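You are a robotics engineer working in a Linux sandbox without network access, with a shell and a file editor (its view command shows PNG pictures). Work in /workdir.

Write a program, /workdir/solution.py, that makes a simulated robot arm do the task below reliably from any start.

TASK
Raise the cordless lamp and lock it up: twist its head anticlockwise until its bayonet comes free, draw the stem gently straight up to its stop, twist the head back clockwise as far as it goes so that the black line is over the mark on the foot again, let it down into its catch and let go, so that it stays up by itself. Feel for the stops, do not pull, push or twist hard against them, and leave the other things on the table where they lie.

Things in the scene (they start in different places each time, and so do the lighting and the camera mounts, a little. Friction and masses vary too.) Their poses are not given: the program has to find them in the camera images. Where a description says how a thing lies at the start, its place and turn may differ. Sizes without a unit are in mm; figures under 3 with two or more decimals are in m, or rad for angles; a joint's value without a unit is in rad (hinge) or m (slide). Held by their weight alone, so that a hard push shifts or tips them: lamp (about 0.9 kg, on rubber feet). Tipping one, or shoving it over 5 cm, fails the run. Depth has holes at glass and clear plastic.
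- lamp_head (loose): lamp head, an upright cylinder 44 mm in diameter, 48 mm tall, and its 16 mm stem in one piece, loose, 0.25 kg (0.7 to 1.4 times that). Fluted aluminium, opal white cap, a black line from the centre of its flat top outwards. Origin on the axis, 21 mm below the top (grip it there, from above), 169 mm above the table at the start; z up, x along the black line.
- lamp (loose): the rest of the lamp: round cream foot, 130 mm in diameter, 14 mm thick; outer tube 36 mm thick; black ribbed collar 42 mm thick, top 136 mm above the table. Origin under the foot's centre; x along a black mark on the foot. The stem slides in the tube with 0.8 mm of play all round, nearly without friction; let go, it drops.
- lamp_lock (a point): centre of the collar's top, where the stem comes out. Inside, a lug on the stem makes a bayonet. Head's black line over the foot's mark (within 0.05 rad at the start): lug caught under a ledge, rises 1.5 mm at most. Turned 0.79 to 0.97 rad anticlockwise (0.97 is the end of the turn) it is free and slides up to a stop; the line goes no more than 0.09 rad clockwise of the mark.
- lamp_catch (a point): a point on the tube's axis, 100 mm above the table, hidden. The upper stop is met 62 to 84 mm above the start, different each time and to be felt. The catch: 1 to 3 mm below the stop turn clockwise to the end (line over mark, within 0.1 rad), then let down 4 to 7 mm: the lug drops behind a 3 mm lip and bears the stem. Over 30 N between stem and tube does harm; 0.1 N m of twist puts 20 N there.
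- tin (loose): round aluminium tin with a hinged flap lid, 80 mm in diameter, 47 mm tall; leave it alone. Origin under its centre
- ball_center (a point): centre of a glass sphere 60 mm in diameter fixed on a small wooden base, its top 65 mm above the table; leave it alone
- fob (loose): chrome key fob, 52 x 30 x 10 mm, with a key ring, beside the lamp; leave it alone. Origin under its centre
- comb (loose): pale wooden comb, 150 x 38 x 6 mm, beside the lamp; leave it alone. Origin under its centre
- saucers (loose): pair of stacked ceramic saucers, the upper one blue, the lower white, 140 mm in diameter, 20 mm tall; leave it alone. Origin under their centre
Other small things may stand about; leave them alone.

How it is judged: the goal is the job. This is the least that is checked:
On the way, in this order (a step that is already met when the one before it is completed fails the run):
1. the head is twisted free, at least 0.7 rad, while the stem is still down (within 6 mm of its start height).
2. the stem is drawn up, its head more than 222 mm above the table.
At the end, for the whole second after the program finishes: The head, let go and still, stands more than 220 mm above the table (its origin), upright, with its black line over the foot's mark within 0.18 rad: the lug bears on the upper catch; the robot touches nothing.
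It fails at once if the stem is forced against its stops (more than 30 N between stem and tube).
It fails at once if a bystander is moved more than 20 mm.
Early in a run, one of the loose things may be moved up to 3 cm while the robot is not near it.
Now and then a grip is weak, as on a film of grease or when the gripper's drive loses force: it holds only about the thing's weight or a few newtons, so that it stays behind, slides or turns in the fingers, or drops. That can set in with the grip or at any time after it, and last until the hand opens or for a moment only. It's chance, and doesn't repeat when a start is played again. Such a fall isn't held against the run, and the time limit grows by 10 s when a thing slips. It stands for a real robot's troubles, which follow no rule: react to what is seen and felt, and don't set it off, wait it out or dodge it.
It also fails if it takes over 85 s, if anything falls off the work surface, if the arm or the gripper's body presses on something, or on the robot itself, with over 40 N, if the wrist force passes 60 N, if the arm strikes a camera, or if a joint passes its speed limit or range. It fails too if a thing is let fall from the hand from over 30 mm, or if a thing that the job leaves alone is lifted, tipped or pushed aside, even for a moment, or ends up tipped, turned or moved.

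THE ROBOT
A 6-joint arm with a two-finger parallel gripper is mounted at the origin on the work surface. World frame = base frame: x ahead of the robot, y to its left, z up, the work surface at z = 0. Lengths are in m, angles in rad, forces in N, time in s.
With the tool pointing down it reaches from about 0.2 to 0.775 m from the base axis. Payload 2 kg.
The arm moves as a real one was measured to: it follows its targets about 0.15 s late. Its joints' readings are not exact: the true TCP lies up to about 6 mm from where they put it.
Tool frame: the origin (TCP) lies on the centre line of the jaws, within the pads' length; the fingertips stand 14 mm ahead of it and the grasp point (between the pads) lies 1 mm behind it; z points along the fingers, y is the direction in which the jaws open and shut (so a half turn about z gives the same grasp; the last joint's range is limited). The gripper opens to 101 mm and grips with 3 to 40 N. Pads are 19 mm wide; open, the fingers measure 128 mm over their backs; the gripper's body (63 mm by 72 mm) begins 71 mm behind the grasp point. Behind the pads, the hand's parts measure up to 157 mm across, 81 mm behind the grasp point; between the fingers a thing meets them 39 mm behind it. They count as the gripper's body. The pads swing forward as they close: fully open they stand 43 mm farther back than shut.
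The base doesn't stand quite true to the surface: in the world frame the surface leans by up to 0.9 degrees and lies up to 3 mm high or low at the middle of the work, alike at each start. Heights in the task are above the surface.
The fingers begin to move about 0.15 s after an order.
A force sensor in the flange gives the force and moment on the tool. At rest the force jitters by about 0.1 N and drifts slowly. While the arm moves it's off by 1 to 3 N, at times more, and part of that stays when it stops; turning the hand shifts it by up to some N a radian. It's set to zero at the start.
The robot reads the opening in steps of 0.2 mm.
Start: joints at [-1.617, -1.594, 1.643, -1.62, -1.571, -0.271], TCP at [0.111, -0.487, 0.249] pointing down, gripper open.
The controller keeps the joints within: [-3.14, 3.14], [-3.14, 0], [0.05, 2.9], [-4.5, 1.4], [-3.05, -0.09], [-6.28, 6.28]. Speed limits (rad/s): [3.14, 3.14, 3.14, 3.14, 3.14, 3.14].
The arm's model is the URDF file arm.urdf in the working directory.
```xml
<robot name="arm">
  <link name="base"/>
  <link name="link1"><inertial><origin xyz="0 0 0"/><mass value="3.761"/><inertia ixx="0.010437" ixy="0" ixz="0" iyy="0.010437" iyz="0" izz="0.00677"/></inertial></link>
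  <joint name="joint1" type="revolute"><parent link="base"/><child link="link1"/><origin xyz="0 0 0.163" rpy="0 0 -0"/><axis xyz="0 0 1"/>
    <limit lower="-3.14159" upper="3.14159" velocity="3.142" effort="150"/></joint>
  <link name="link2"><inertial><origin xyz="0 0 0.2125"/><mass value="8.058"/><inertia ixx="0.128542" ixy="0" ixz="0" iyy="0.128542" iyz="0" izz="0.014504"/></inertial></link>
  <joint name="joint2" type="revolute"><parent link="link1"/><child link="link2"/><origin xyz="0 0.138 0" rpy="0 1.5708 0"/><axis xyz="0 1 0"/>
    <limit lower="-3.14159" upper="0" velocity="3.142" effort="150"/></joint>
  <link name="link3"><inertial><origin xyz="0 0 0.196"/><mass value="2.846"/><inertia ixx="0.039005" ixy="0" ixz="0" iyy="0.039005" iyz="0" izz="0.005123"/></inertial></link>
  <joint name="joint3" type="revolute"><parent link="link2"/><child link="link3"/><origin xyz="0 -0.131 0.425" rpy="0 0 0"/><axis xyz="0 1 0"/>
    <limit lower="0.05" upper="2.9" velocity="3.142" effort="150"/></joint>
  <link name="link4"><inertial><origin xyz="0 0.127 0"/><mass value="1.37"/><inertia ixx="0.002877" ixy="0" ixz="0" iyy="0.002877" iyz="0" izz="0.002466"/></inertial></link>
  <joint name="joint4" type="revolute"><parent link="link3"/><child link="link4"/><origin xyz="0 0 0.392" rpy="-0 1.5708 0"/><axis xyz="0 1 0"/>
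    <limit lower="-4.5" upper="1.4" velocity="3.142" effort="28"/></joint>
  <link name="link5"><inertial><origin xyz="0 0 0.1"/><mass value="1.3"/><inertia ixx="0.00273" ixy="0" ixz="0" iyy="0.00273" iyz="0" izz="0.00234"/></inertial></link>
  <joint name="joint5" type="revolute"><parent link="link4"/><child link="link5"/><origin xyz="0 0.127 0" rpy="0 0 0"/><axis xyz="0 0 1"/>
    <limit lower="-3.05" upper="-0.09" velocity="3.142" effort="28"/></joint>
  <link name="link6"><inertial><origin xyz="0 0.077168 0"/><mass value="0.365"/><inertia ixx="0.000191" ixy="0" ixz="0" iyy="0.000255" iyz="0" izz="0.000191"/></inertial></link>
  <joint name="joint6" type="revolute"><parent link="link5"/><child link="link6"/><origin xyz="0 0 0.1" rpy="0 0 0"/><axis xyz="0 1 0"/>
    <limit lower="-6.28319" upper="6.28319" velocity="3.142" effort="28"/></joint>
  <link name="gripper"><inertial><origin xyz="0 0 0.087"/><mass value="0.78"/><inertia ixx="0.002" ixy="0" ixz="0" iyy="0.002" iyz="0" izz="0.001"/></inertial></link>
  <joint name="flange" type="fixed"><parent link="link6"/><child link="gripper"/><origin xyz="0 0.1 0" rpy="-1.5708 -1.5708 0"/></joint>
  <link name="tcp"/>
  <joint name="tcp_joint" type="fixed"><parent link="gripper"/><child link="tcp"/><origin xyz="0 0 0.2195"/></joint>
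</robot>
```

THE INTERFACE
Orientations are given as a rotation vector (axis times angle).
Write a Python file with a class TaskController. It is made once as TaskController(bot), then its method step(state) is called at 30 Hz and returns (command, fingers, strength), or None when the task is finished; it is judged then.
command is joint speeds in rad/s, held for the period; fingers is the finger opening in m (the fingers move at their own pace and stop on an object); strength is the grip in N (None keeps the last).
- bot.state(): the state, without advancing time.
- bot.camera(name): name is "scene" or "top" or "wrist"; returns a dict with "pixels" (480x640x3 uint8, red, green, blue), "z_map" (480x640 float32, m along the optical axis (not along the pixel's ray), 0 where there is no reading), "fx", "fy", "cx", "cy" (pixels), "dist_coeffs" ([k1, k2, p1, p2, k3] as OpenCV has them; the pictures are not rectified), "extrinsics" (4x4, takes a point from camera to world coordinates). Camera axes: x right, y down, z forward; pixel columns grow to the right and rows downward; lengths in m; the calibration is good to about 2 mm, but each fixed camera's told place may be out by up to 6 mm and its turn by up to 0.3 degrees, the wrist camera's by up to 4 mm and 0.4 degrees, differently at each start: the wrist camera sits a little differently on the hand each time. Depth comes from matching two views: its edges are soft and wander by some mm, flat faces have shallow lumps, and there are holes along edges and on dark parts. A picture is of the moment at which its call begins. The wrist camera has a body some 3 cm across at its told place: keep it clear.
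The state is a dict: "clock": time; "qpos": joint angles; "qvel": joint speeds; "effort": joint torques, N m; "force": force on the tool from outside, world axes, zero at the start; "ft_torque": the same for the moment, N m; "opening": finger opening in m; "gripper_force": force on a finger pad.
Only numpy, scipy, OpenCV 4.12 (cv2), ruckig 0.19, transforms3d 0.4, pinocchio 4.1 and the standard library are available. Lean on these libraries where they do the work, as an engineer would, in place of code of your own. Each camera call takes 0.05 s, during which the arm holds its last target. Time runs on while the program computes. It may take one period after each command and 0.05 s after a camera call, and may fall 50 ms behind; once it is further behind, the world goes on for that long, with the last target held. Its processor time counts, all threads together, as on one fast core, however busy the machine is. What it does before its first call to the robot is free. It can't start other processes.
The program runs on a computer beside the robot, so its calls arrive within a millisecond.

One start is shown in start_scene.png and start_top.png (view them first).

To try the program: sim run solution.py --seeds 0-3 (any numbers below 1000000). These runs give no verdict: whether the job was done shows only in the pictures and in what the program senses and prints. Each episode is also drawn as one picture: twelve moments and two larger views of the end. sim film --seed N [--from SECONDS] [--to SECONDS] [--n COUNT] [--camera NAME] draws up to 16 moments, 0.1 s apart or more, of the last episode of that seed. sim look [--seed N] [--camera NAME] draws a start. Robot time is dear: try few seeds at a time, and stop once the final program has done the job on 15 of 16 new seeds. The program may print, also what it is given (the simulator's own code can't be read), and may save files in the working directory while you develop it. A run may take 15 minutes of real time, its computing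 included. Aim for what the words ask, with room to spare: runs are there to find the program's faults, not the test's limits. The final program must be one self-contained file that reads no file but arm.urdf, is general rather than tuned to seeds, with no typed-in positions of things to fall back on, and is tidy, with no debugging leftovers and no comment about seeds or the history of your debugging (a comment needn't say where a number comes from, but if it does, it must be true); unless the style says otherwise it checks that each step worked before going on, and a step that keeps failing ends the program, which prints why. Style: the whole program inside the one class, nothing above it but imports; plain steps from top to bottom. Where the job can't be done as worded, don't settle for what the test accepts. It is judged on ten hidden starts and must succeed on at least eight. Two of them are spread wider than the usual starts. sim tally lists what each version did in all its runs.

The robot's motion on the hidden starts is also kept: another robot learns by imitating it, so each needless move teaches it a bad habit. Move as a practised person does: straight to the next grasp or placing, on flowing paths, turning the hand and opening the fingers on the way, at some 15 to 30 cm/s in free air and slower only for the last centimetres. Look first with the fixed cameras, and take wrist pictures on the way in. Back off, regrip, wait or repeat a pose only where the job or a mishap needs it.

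View /workdir/start_scene.png

View /workdir/start_top.png

```bash
cd /workdir; ls -la; sim --help; sim run --help; sim look --help; sim film --help; nproc; python3 --version
```

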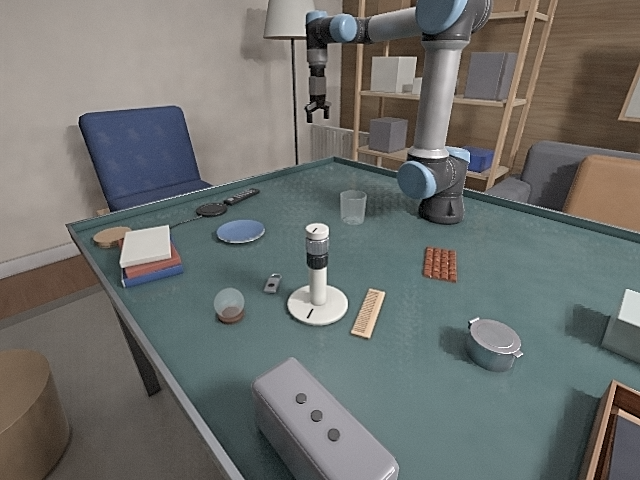

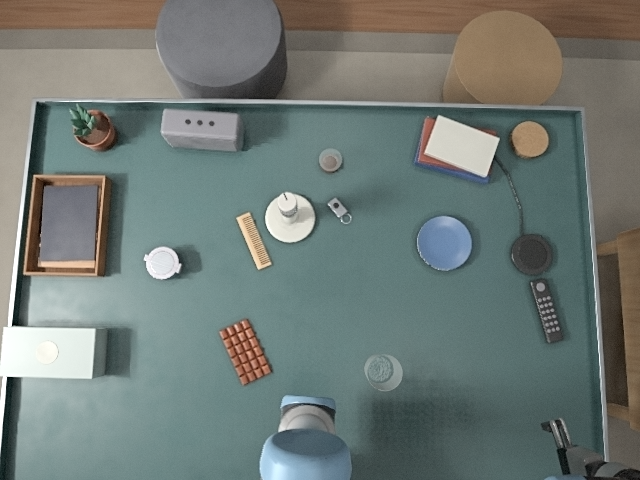

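```text
total 848
drwxr-xr-x  3 agent agent   4096 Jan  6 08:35 .
drwxr-xr-x 23 root  root    4096 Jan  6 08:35 ..
-rw-r--r--  1 agent agent   2854 Jan  1  1970 arm.urdf
drwxr-xr-x  2 agent agent   4096 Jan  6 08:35 pics
-rw-r--r--  1 agent agent 445384 Jan  1  1970 start_scene.png
-rw-r--r--  1 agent agent 402825 Jan  1  1970 start_top.png
usage: sim [-h] {run,look,film,tally} ...

positional arguments:
  {run,look,film,tally}

options:
  -h, --help            show this help message and exit
usage: sim run [-h] [--seeds SEEDS] [--film] program

positional arguments:
  program

options:
  -h, --help     show this help message and exit
  --seeds SEEDS
  --film
usage: sim look [-h] [--seed SEED] [--camera CAMERA]

options:
  -h, --help       show this help message and exit
  --seed SEED
  --camera CAMERA
usage: sim film [-h] [--seed SEED] [--from START] [--to STOP] [--n N]
                [--camera CAMERA]

options:
  -h, --help       show this help message and exit
  --seed SEED
  --from START
  --to STOP
  --n N
  --camera CAMERA
4
Python 3.13.15
```

```bash
cd /workdir; ls pics; mkdir -p dev; cat > dev/cap.py <<'E'
import numpy as np, pickle, time
class TaskController:
    def __init__(s,bot):
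        s.bot=bot
    def step(s,state):
        d={n:s.bot.camera(n) for n in ("scene","top","wrist")}
        d['state']=state
        print(state)
        for n in ("scene","top","wrist"):
            print(n,{k:v for k,v in d[n].items() if k not in('pixels','z_map')})
        pickle.dump(d,open('/workdir/dev/cap_%d.pkl'%(time.time()*1000),'wb'))
        return None
E
sim run dev/cap.py --seeds 0-5; ls dev pics; python3 -c "import cv2,pinocchio,ruckig,scipy;print('ok')"; python3 -c "import matplotlib"
```

```text
seed 0: ran (1.45 s)
  peaks (forces smoothed over 0.04 s; joint_speed as a share of its limit): {'wrist_N': 0.02, 'joint_speed': 0.0}
  printed:
    {'clock': 0.0, 'qpos': array([-1.6173  , -1.5939  ,  1.6434  , -1.6203  , -1.5708  , -0.271308]), 'qvel': array([ 1.47585716e-03, -8.55540513e-04, -2.69104429e-03, -1.01777735e-03,
           -1.96766585e-03, -4.25706718e-05]), 'effort': array([-1.10906878e-02, -2.19190586e+01, -2.24771899e+01, -2.38753033e+00,
           -8.29005006e-03,  3.59622933e-03]), 'force': array([0., 0., 0.]), 'ft_torque': array([-2.98052229e-05, -4.19369008e-04,  2.53680674e-04]), 'gripper_force': 0.0, 'opening': 0.10074799999999999}
    scene {'fx': 327.495514625488, 'fy': 327.495514625488, 'cx': 322.0251597838867, 'cy': 235.26350352808194, 'dist_coeffs': array([-0.01489447,  0.        ,  0.        ,  0.        ,  0.        ]), 'extrinsics': array([[-0.71140753,  0.34152979, -0.61421229,  1.01009415],
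           [ 0.70277843,  0.34739186, -0.62082314,  0.45816698],
           [ 0.00134275, -0.8733134 , -0.48715695,  0.4743139 ],
           [ 0.        ,  0.        ,  0.        ,  1.        ]])}
    top {'fx': 491.48699508466797, 'fy': 491.48699508466797, 'cx': 311.7492520568395, 'cy': 243.28193169860688, 'dist_coeffs': array([-0.04364203,  0.        ,  0.        ,  0.        ,  0.        ]), 'extrinsics': array([[-0.00732853, -0.98517038,  0.17142232,  0.37160516],
           [-0.99994551,  0.00594528, -0.00858125, -0.00733194],
           [ 0.00743484, -0.17147587, -0.98516027,  1.24649765],
           [ 0.        ,  0.        ,  0.        ,  1.        ]])}
    wrist {'fx': 419.5497819154625, 'fy': 419.5497819154625, 'cx': 326.1652341818507, 'cy': 237.5972444035721, 'dist_coeffs': array([-0.04939195,  0.        ,  0.        ,  0.        ,  0.        ]), 'extrinsics': array([[-9.74657132e-01, -2.07190717e-01, -8.43533119e-02,
             1.06811072e-01],
           [-2.23702688e-01,  9.01419426e-01,  3.70675229e-01,
            -5.76659335e-01],
           [-7.62752353e-04,  3.80151318e-01, -9.24923993e-01,
             4.09416383e-01],
           [ 0.00000000e+00,  0.00000000e+00,  0.00000000e+00,
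             1.00000000e+00]])}
seed 1: ran (1.45 s)
  peaks (forces smoothed over 0.04 s; joint_speed as a share of its limit): {'wrist_N': 0.02, 'joint_speed': 0.0}
  printed:
    {'clock': 0.0, 'qpos': array([-1.6173  , -1.5939  ,  1.6434  , -1.6203  , -1.5708  , -0.271296]), 'qvel': array([-5.23323714e-04,  5.53742573e-04, -2.26465347e-03,  6.51026502e-05,
            3.59543048e-03,  2.47993648e-03]), 'effort': array([-9.12458433e-03, -2.19309476e+01, -2.24727026e+01, -2.38618389e+00,
            1.72877573e-03,  8.41264515e-03]), 'force': array([0., 0., 0.]), 'ft_torque': array([0.00486073, 0.0032403 , 0.00183157]), 'gripper_force': 0.0, 'opening': 0.10074799999999999}
    scene {'fx': 327.495514625488, 'fy': 327.495514625488, 'cx': 322.0251597838867, 'cy': 235.26350352808194, 'dist_coeffs': array([-0.01489447,  0.        ,  0.        ,  0.        ,  0.        ]), 'extrinsics': array([[-6.83808715e-01,  3.38641547e-01, -6.46318455e-01,
             1.01306481e+00],
           [ 7.29661301e-01,  3.17159897e-01, -6.05808538e-01,
             4.36535148e-01],
           [-1.65646089e-04, -8.85850722e-01, -4.63970333e-01,
             4.36075189e-01],
           [ 0.00000000e+00,  0.00000000e+00,  0.00000000e+00,
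             1.00000000e+00]])}
    top {'fx': 491.48699508466797, 'fy': 491.48699508466797, 'cx': 311.7492520568395, 'cy': 243.28193169860688, 'dist_coeffs': array([-0.04364203,  0.        ,  0.        ,  0.        ,  0.        ]), 'extrinsics': array([[-0.0198764 , -0.98349116,  0.17986123,  0.35400203],
           [-0.99980159,  0.01931662, -0.0048634 ,  0.00336009],
           [ 0.0013088 , -0.17992222, -0.98367997,  1.2674153 ],
           [ 0.        ,  0.        ,  0.        ,  1.        ]])}
    wrist {'fx': 419.5497819154625, 'fy': 419.5497819154625, 'cx': 326.1652341818507, 'cy': 237.5972444035721, 'dist_coeffs': array([-0.04939195,  0.        ,  0.        ,  0.        ,  0.        ]), 'extrinsics': array([[-9.74657132e-01, -2.07190717e-01, -8.43533119e-02,
             1.06807070e-01],
           [-2.23702688e-01,  9.01419426e-01,  3.70675229e-01,
            -5.76659638e-01],
           [-7.62752353e-04,  3.80151318e-01, -9.24923993e-01,
             4.09415046e-01],
           [ 0.00000000e+00,  0.00000000e+00,  0.00000000e+00,
             1.00000000e+00]])}
seed 2: ran (1.45 s)
  peaks (forces smoothed over 0.04 s; joint_speed as a share of its limit): {'wrist_N': 0.02, 'joint_speed': 0.0}
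  printed:
    {'clock': 0.0, 'qpos': array([-1.6173  , -1.5939  ,  1.6434  , -1.6203  , -1.5708  , -0.271296]), 'qvel': array([-0.00088384, -0.00125124,  0.00204248,  0.00122849,  0.00219462,
           -0.00216832]), 'effort': array([-1.10581173e-02, -2.19389396e+01, -2.24775443e+01, -2.38771108e+00,
           -7.46737006e-03, -6.56128532e-03]), 'force': array([0., 0., 0.]), 'ft_torque': array([-7.46176477e-05,  7.06157186e-04,  5.32508510e-04]), 'gripper_force': 0.0, 'opening': 0.10074799999999999}
    scene {'fx': 327.495514625488, 'fy': 327.495514625488, 'cx': 322.0251597838867, 'cy': 235.26350352808194, 'dist_coeffs': array([-0.01489447,  0.        ,  0.        ,  0.        ,  0.        ]), 'extrinsics': array([[-0.71070107,  0.3483694 , -0.61118144,  1.02946819],
           [ 0.70285774,  0.31467466, -0.63794267,  0.46424305],
           [-0.02991639, -0.88296015, -0.46849375,  0.46013783],
           [ 0.        ,  0.        ,  0.        ,  1.        ]])}
    top {'fx': 491.48699508466797, 'fy': 491.48699508466797, 'cx': 311.7492520568395, 'cy': 243.28193169860688, 'dist_coeffs': array([-0.04364203,  0.        ,  0.        ,  0.        ,  0.        ]), 'extrinsics': array([[ 0.01427383, -0.98440331,  0.17534646,  0.36540696],
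           [-0.99934648, -0.01986926, -0.03019657,  0.0203455 ],
           [ 0.03320961, -0.17480084, -0.98404359,  1.27268092],
           [ 0.        ,  0.        ,  0.        ,  1.        ]])}
    wrist {'fx': 419.5497819154625, 'fy': 419.5497819154625, 'cx': 326.1652341818507, 'cy': 237.5972444035721, 'dist_coeffs': array([-0.04939195,  0.        ,  0.        ,  0.        ,  0.        ]), 'extrinsics': array([[-9.74657132e-01, -2.07190717e-01, -8.43533119e-02,
             1.06805280e-01],
           [-2.23702688e-01,  9.01419426e-01,  3.70675229e-01,
            -5.76663511e-01],
           [-7.62752353e-04,  3.80151318e-01, -9.24923993e-01,
             4.09411991e-01],
           [ 0.00000000e+00,  0.00000000e+00,  0.00000000e+00,
             1.00000000e+00]])}
seed 3: ran (1.45 s)
  peaks (forces smoothed over 0.04 s; joint_speed as a share of its limit): {'wrist_N': 0.02, 'joint_speed': 0.0}
  printed:
    {'clock': 0.0, 'qpos': array([-1.6173  , -1.5939  ,  1.6434  , -1.6203  , -1.5708  , -0.271296]), 'qvel': array([-0.00135994,  0.00148857,  0.00052044,  0.00180397, -0.00012823,
           -0.00148942]), 'effort': array([-1.86464766e-02, -2.19523668e+01, -2.24795868e+01, -2.37753936e+00,
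           -3.18898551e-03, -1.33056567e-03]), 'force': array([0., 0., 0.]), 'ft_torque': array([-0.00382658,  0.00059935,  0.0029171 ]), 'gripper_force': 0.0, 'opening': 0.10074799999999999}
    scene {'fx': 327.495514625488, 'fy': 327.495514625488, 'cx': 322.0251597838867, 'cy': 235.26350352808194, 'dist_coeffs': array([-0.01489447,  0.        ,  0.        ,  0.        ,  0.        ]), 'extrinsics': array([[-0.70237395,  0.34831039, -0.62076622,  1.02868592],
           [ 0.71165577,  0.32557639, -0.622532  ,  0.44880981],
           [-0.01472754, -0.87902212, -0.47655347,  0.46149699],
           [ 0.        ,  0.        ,  0.        ,  1.        ]])}
    top {'fx': 491.48699508466797, 'fy': 491.48699508466797, 'cx': 311.7492520568395, 'cy': 243.28193169860688, 'dist_coeffs': array([-0.04364203,  0.        ,  0.        ,  0.        ,  0.        ]), 'extrinsics': array([[ 2.32230649e-02, -9.89111869e-01,  1.45321713e-01,
             3.78432103e-01],
           [-9.99729651e-01, -2.28097645e-02,  4.50984098e-03,
             3.55287456e-03],
           [-1.14598320e-03, -1.45387158e-01, -9.89374176e-01,
             1.27374714e+00],
           [ 0.00000000e+00,  0.00000000e+00,  0.00000000e+00,
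             1.00000000e+00]])}
    wrist {'fx': 419.5497819154625, 'fy': 419.5497819154625, 'cx': 326.1652341818507, 'cy': 237.5972444035721, 'dist_coeffs': array([-0.04939195,  0.        ,  0.        ,  0.        ,  0.        ]), 'extrinsics': array([[-9.74657132e-01, -2.07190717e-01, -8.43533119e-02,
             1.06809367e-01],
           [-2.23702688e-01,  9.01419426e-01,  3.70675229e-01,
            -5.76659742e-01],
           [-7.62752353e-04,  3.80151318e-01, -9.24923993e-01,
             4.09415635e-01],
           [ 0.00000000e+00,  0.00000000e+00,  0.00000000e+00,
             1.00000000e+00]])}
seed 4: ran (1.45 s)
  peaks (forces smoothed over 0.04 s; joint_speed as a share of its limit): {'wrist_N': 0.02, 'joint_speed': 0.0}
  printed:
    {'clock': 0.0, 'qpos': array([-1.6173  , -1.5939  ,  1.6434  , -1.6203  , -1.5708  , -0.271296]), 'qvel': array([-0.00028577,  0.0007287 , -0.00061824, -0.00110502, -0.00089145,
            0.00064511]), 'effort': array([-1.26392820e-02, -2.19459742e+01, -2.24796274e+01, -2.38411565e+00,
           -1.55756555e-02, -4.99177051e-03]), 'force': array([0., 0., 0.]), 'ft_torque': array([ 0.00067881, -0.00126959,  0.00594107]), 'gripper_force': 0.0, 'opening': 0.10074799999999999}
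    scene {'fx': 327.495514625488, 'fy': 327.495514625488, 'cx': 322.0251597838867, 'cy': 235.26350352808194, 'dist_coeffs': array([-0.01489447,  0.        ,  0.        ,  0.        ,  0.        ]), 'extrinsics': array([[-0.68565819,  0.33921989, -0.6440518 ,  1.02625928],
           [ 0.72777877,  0.30180805, -0.61583274,  0.47389021],
           [-0.0145227 , -0.89097798, -0.45381419,  0.46098333],
           [ 0.        ,  0.        ,  0.        ,  1.        ]])}
    top {'fx': 491.48699508466797, 'fy': 491.48699508466797, 'cx': 311.7492520568395, 'cy': 243.28193169860688, 'dist_coeffs': array([-0.04364203,  0.        ,  0.        ,  0.        ,  0.        ]), 'extrinsics': array([[ 0.01188614, -0.98333309,  0.18142425,  0.35504223],
           [-0.99989838, -0.01026023,  0.00989783, -0.00972329],
           [-0.0078714 , -0.18152346, -0.98335511,  1.27088355],
           [ 0.        ,  0.        ,  0.        ,  1.        ]])}
    wrist {'fx': 419.5497819154625, 'fy': 419.5497819154625, 'cx': 326.1652341818507, 'cy': 237.5972444035721, 'dist_coeffs': array([-0.04939195,  0.        ,  0.        ,  0.        ,  0.        ]), 'extrinsics': array([[-9.74657132e-01, -2.07190717e-01, -8.43533119e-02,
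             1.06805960e-01],
           [-2.23702688e-01,  9.01419426e-01,  3.70675229e-01,
            -5.76658907e-01],
           [-7.62752353e-04,  3.80151318e-01, -9.24923993e-01,
             4.09415203e-01],
           [ 0.00000000e+00,  0.00000000e+00,  0.00000000e+00,
             1.00000000e+00]])}
seed 5: ran (1.45 s)
  peaks (forces smoothed over 0.04 s; joint_speed as a share of its limit): {'wrist_N': 0.02, 'joint_speed': 0.0}
  printed:
    {'clock': 0.0, 'qpos': array([-1.6173  , -1.5939  ,  1.6434  , -1.6203  , -1.5708  , -0.271308]), 'qvel': array([ 8.15762654e-04,  3.09519569e-03, -1.20537282e-03, -2.39487681e-03,
            1.33388612e-03, -8.80254447e-05]), 'effort': array([-1.17424744e-02, -2.19625912e+01, -2.24887086e+01, -2.37993682e+00,
           -1.80090578e-02,  4.19064393e-03]), 'force': array([0., 0., 0.]), 'ft_torque': array([-0.00571763, -0.00201095, -0.00048779]), 'gripper_force': 0.0, 'opening': 0.10074799999999999}
    scene {'fx': 327.495514625488, 'fy': 327.495514625488, 'cx': 322.0251597838867, 'cy': 235.26350352808194, 'dist_coeffs': array([-0.01489447,  0.        ,  0.        ,  0.        ,  0.        ]), 'extrinsics': array([[-0.72502351,  0.31083514, -0.61459127,  1.01649094],
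           [ 0.68858015,  0.34539485, -0.63762041,  0.445882  ],
           [ 0.01408183, -0.88548513, -0.46445429,  0.46028674],
           [ 0.        ,  0.        ,  0.        ,  1.        ]])}
    top {'fx': 491.48699508466797, 'fy': 491.48699508466797, 'cx': 311.7492520568395, 'cy': 243.28193169860688, 'dist_coeffs': array([-0.04364203,  0.        ,  0.        ,  0.        ,  0.        ]), 'extrinsics': array([[-0.01616162, -0.98579077,  0.16719859,  0.36399672],
           [-0.99962173,  0.01220842, -0.02464468,  0.01515225],
           [ 0.02225327, -0.16753364, -0.98561517,  1.2584559 ],
           [ 0.        ,  0.        ,  0.        ,  1.        ]])}
    wrist {'fx': 419.5497819154625, 'fy': 419.5497819154625, 'cx': 326.1652341818507, 'cy': 237.5972444035721, 'dist_coeffs': array([-0.04939195,  0.        ,  0.        ,  0.        ,  0.        ]), 'extrinsics': array([[-9.74657132e-01, -2.07190717e-01, -8.43533119e-02,
             1.06807925e-01],
           [-2.23702688e-01,  9.01419426e-01,  3.70675229e-01,
            -5.76663205e-01],
           [-7.62752353e-04,  3.80151318e-01, -9.24923993e-01,
             4.09412956e-01],
           [ 0.00000000e+00,  0.00000000e+00,  0.00000000e+00,
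             1.00000000e+00]])}
6 run
dev:
cap.py
cap_1799224883770.pkl
cap_1799224883813.pkl
cap_1799224883831.pkl
cap_1799224883886.pkl
cap_1799224888075.pkl
cap_1799224888109.pkl

pics:
ok
Traceback (most recent call last):
  File "<string>", line 1, in <module>
    import matplotlib
ModuleNotFoundError: No module named 'matplotlib'
```

```bash
cd /workdir; cat > dev/v.py <<'E'
import pickle,glob,cv2,numpy as np
fs=sorted(glob.glob('dev/cap_*.pkl'))
def cloud(c):
    K=np.array([[c['fx'],0,c['cx']],[0,c['fy'],c['cy']],[0,0,1]])
    u,v=np.meshgrid(np.arange(640),np.arange(480))
    n=cv2.undistortPoints(np.stack([u,v],-1).reshape(-1,1,2).astype(np.float32),K,c['dist_coeffs']).reshape(480,640,2)
    z=c['z_map'];P=np.dstack([n*z[...,None],z]);T=c['extrinsics']
    return P@T[:3,:3].T+T[:3,3]
rows=[]
for f in fs:
    d=pickle.load(open(f,'rb'));r=[]
    for n in('top','scene'):
        c=d[n];P=cloud(c)
        h=cv2.applyColorMap(np.clip((P[...,2]+.01)/.22*255,0,255).astype(np.uint8),cv2.COLORMAP_TURBO);h[c['z_map']==0]=0
        r+=[c['pixels'][...,::-1],h]
    rows.append(np.hstack(r))
cv2.imwrite('dev/a.png',cv2.resize(np.vstack(rows[:3]),None,fx=.8,fy=.8))
cv2.imwrite('dev/b.png',cv2.resize(np.vstack(rows[3:]),None,fx=.8,fy=.8))
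cv2.imwrite('dev/w.png',d['wrist']['pixels'][...,::-1])
E
python3 dev/v.py
```

View /workdir/dev/a.png

View /workdir/dev/b.png

View /workdir/dev/w.png

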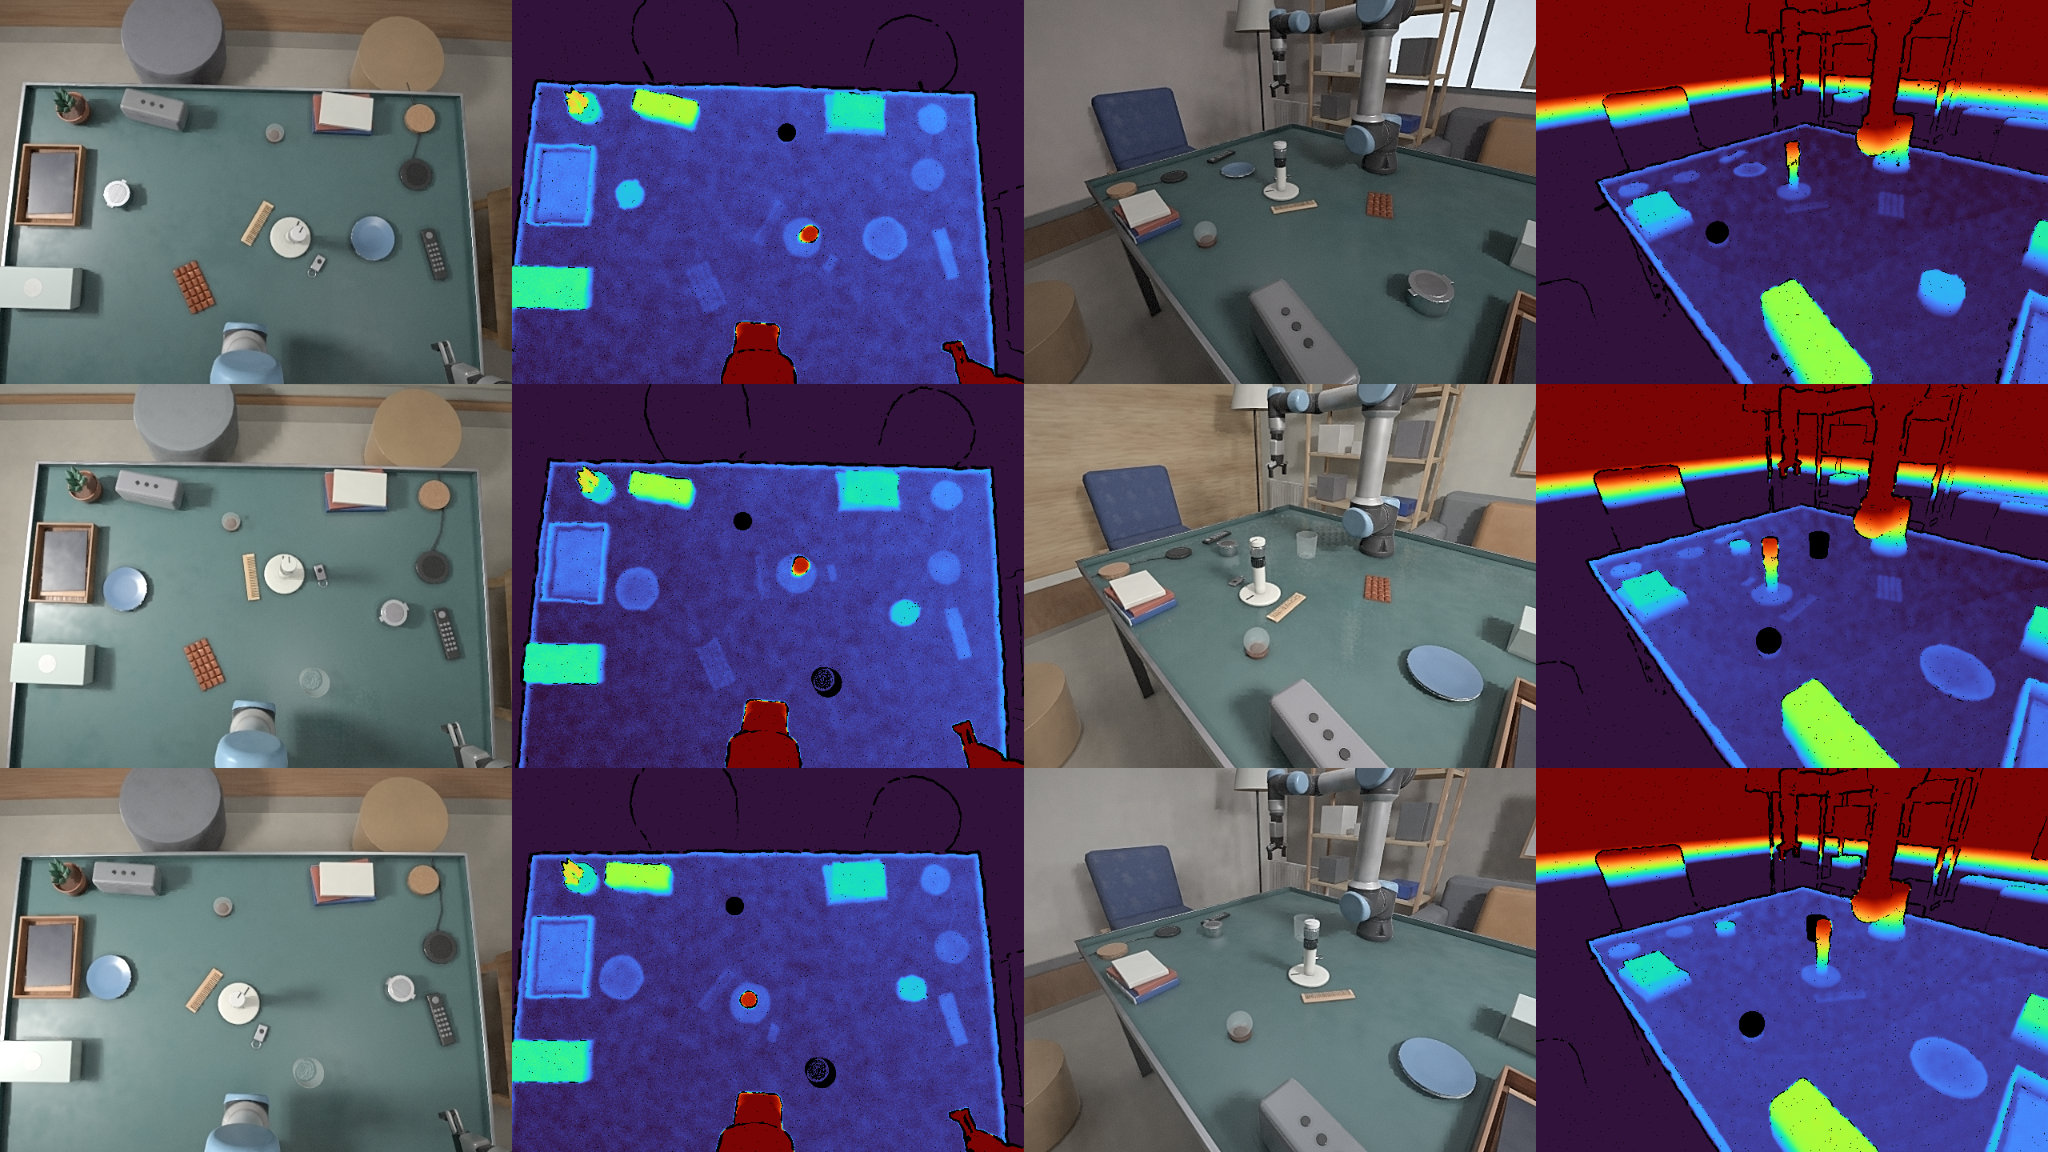

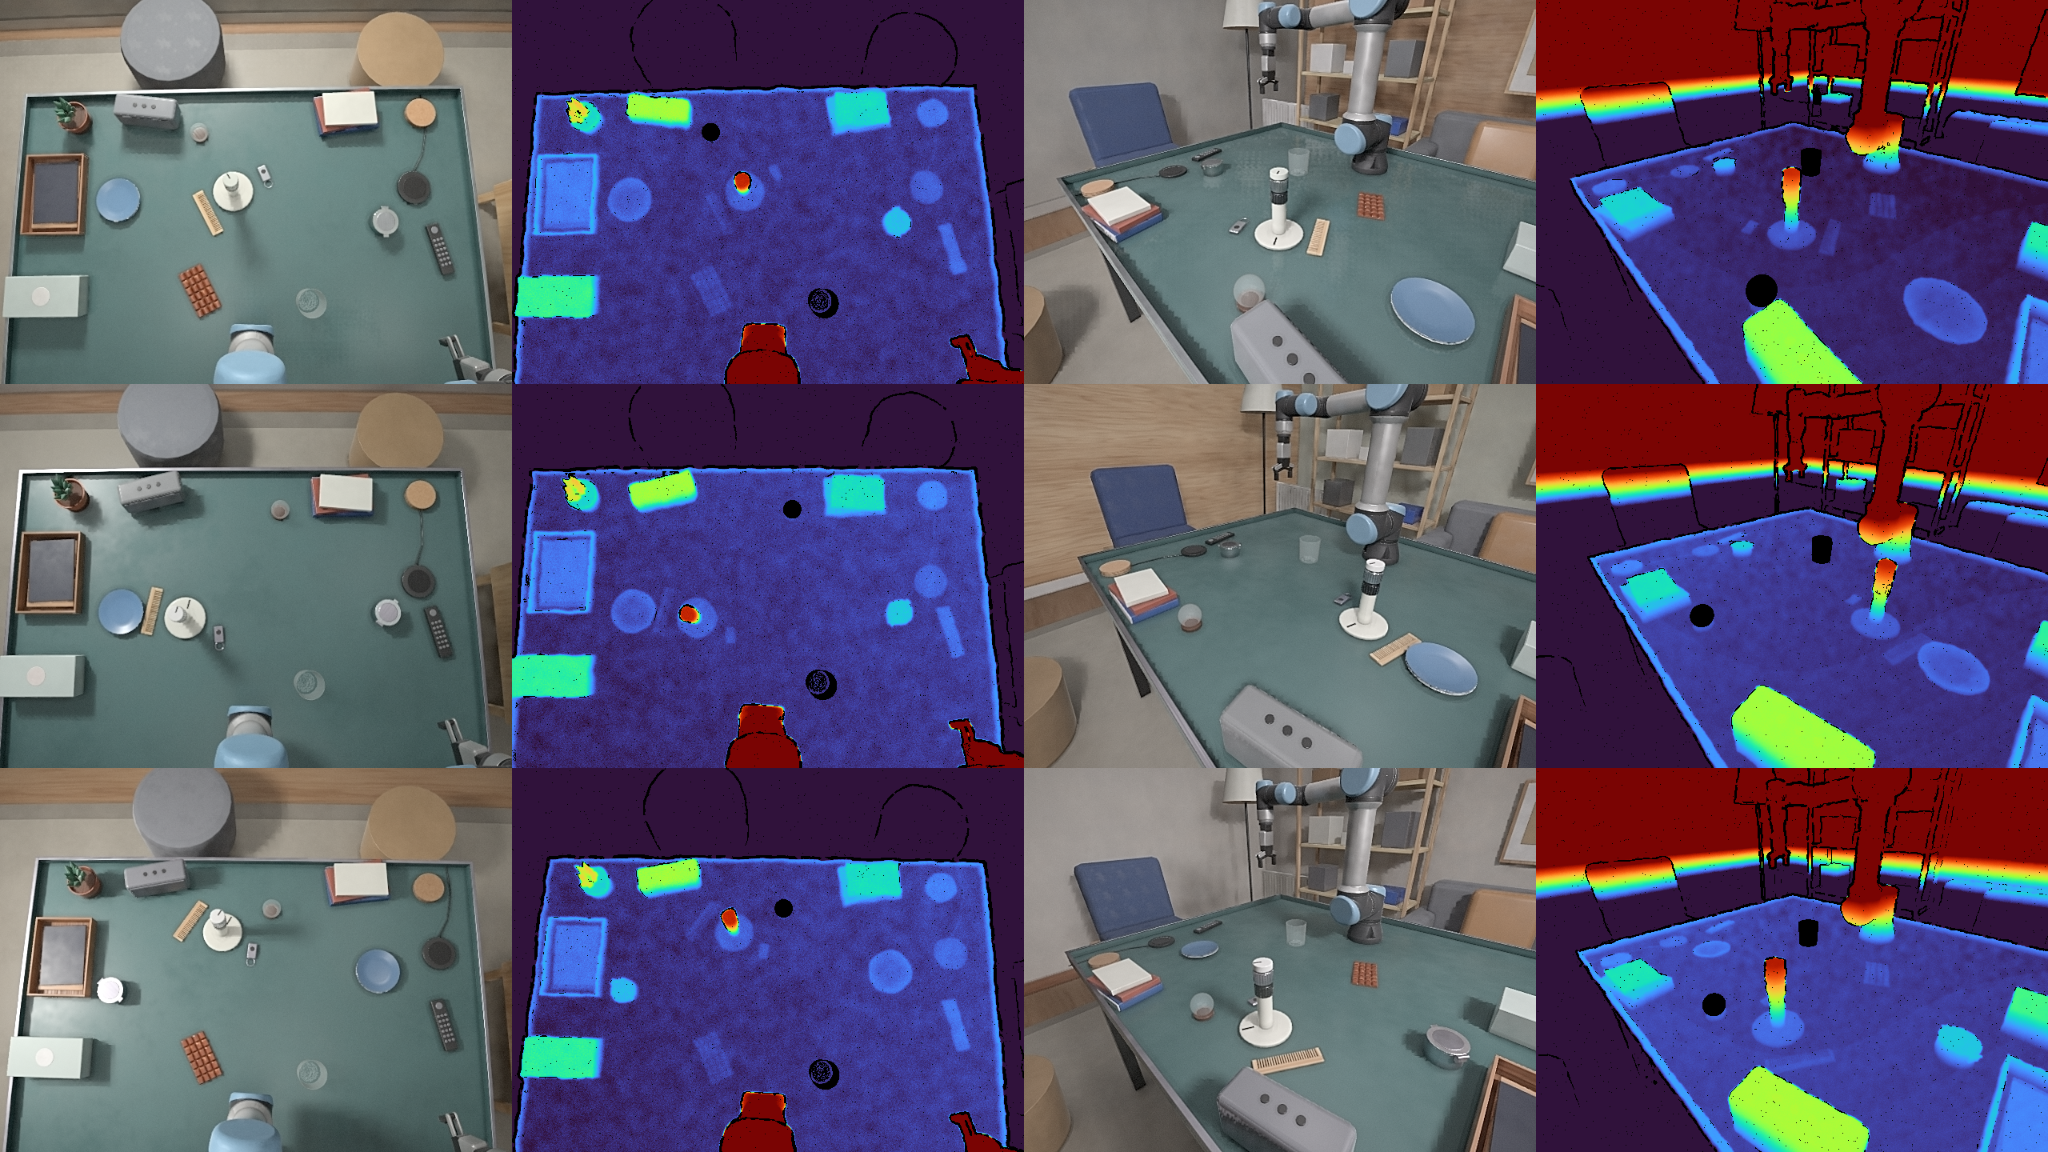

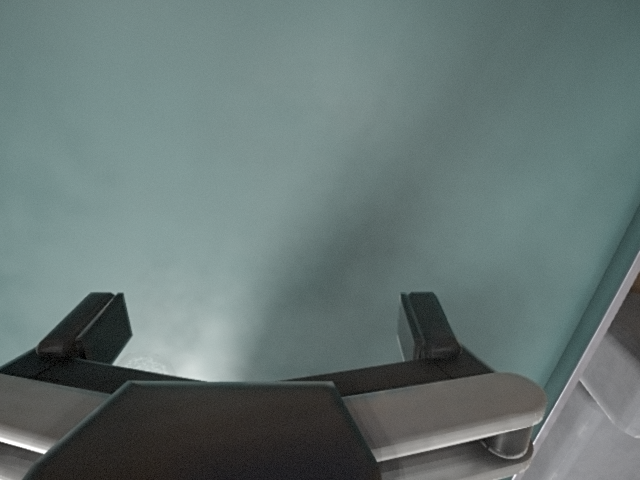

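```bash
cd /workdir; cat > dev/v2.py <<'E'
exec(open('dev/v.py').read().split('rows=[]')[0])
import pinocchio as pin
np.set_printoptions(precision=4,suppress=True)
m=pin.buildModelFromUrdf('arm.urdf');D=m.createData()
rows=[]
for f in fs:
    d=pickle.load(open(f,'rb'))
    pin.framesForwardKinematics(m,D,d['state']['qpos']);T=D.oMf[m.getFrameId('tcp')].homogeneous
    c=dict(d['wrist']);Pw=cloud(c);c['extrinsics']=np.linalg.inv(T)@c['extrinsics'];P=cloud(c)
    h=cv2.applyColorMap(np.clip((P[...,2]+.12)/.12*255,0,255).astype(np.uint8),cv2.COLORMAP_TURBO);h[c['z_map']==0]=0
    rows.append(np.hstack([c['pixels'][260:,:,::-1],h[260:]]))
    out=[]
    for n in('top','scene','wrist'):
        Q=cloud(d[n])[d[n]['z_map']>0];Q=Q[(abs(Q[:,2])<.02)&(Q[:,0]>0)&(Q[:,0]<.8)&(abs(Q[:,1])<.6)]
        k=np.ones(len(Q),bool);A=np.c_[Q[:,0]-.5,Q[:,1],np.ones(len(Q))]
        for t in(.008,.005,.004,.003,.003):
            w=np.linalg.lstsq(A[k],Q[k,2],rcond=None)[0];k=abs(A@w-Q[:,2])<t
        out.append(w)
    print(*out)
print(T,c['extrinsics'],sep='\n')
cv2.imwrite('dev/a.png',np.vstack(rows))
E
python3 dev/v2.py
```

View /workdir/dev/a.png

```text
[ 0.0073 -0.0052  0.0031] [ 0.0055  0.0006 -0.0052] [ 0.0006 -0.0114  0.0004]
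[ 0.0045 -0.0088  0.0012] [ 0.0064 -0.0063 -0.0008] [ 0.0063 -0.008   0.0069]
[ 0.0041 -0.0043  0.0003] [ 0.0006 -0.0007  0.0039] [ 0.0093 -0.0079  0.0089]
[ 0.0032 -0.0004  0.0004] [ 0.0061 -0.0018 -0.0046] [ 0.0052 -0.0084  0.0051]
[ 0.0046 -0.0051  0.0011] [ 0.0025 -0.0065  0.0015] [ 0.003  -0.0109  0.0011]
[ 0.003  -0.0058  0.0004] [ 0.0024 -0.0035  0.0045] [ 0.0051 -0.0081  0.0019]
[[ 0.2229 -0.9748 -0.      0.1115]
 [-0.9748 -0.2229  0.     -0.4874]
 [-0.      0.     -1.      0.249 ]
 [ 0.      0.      0.      1.    ]]
[[ 0.0008 -0.9249 -0.3801  0.086 ]
 [ 1.      0.001  -0.0004  0.0244]
 [ 0.0008 -0.3801  0.9249 -0.1604]
 [ 0.      0.      0.      1.    ]]
```

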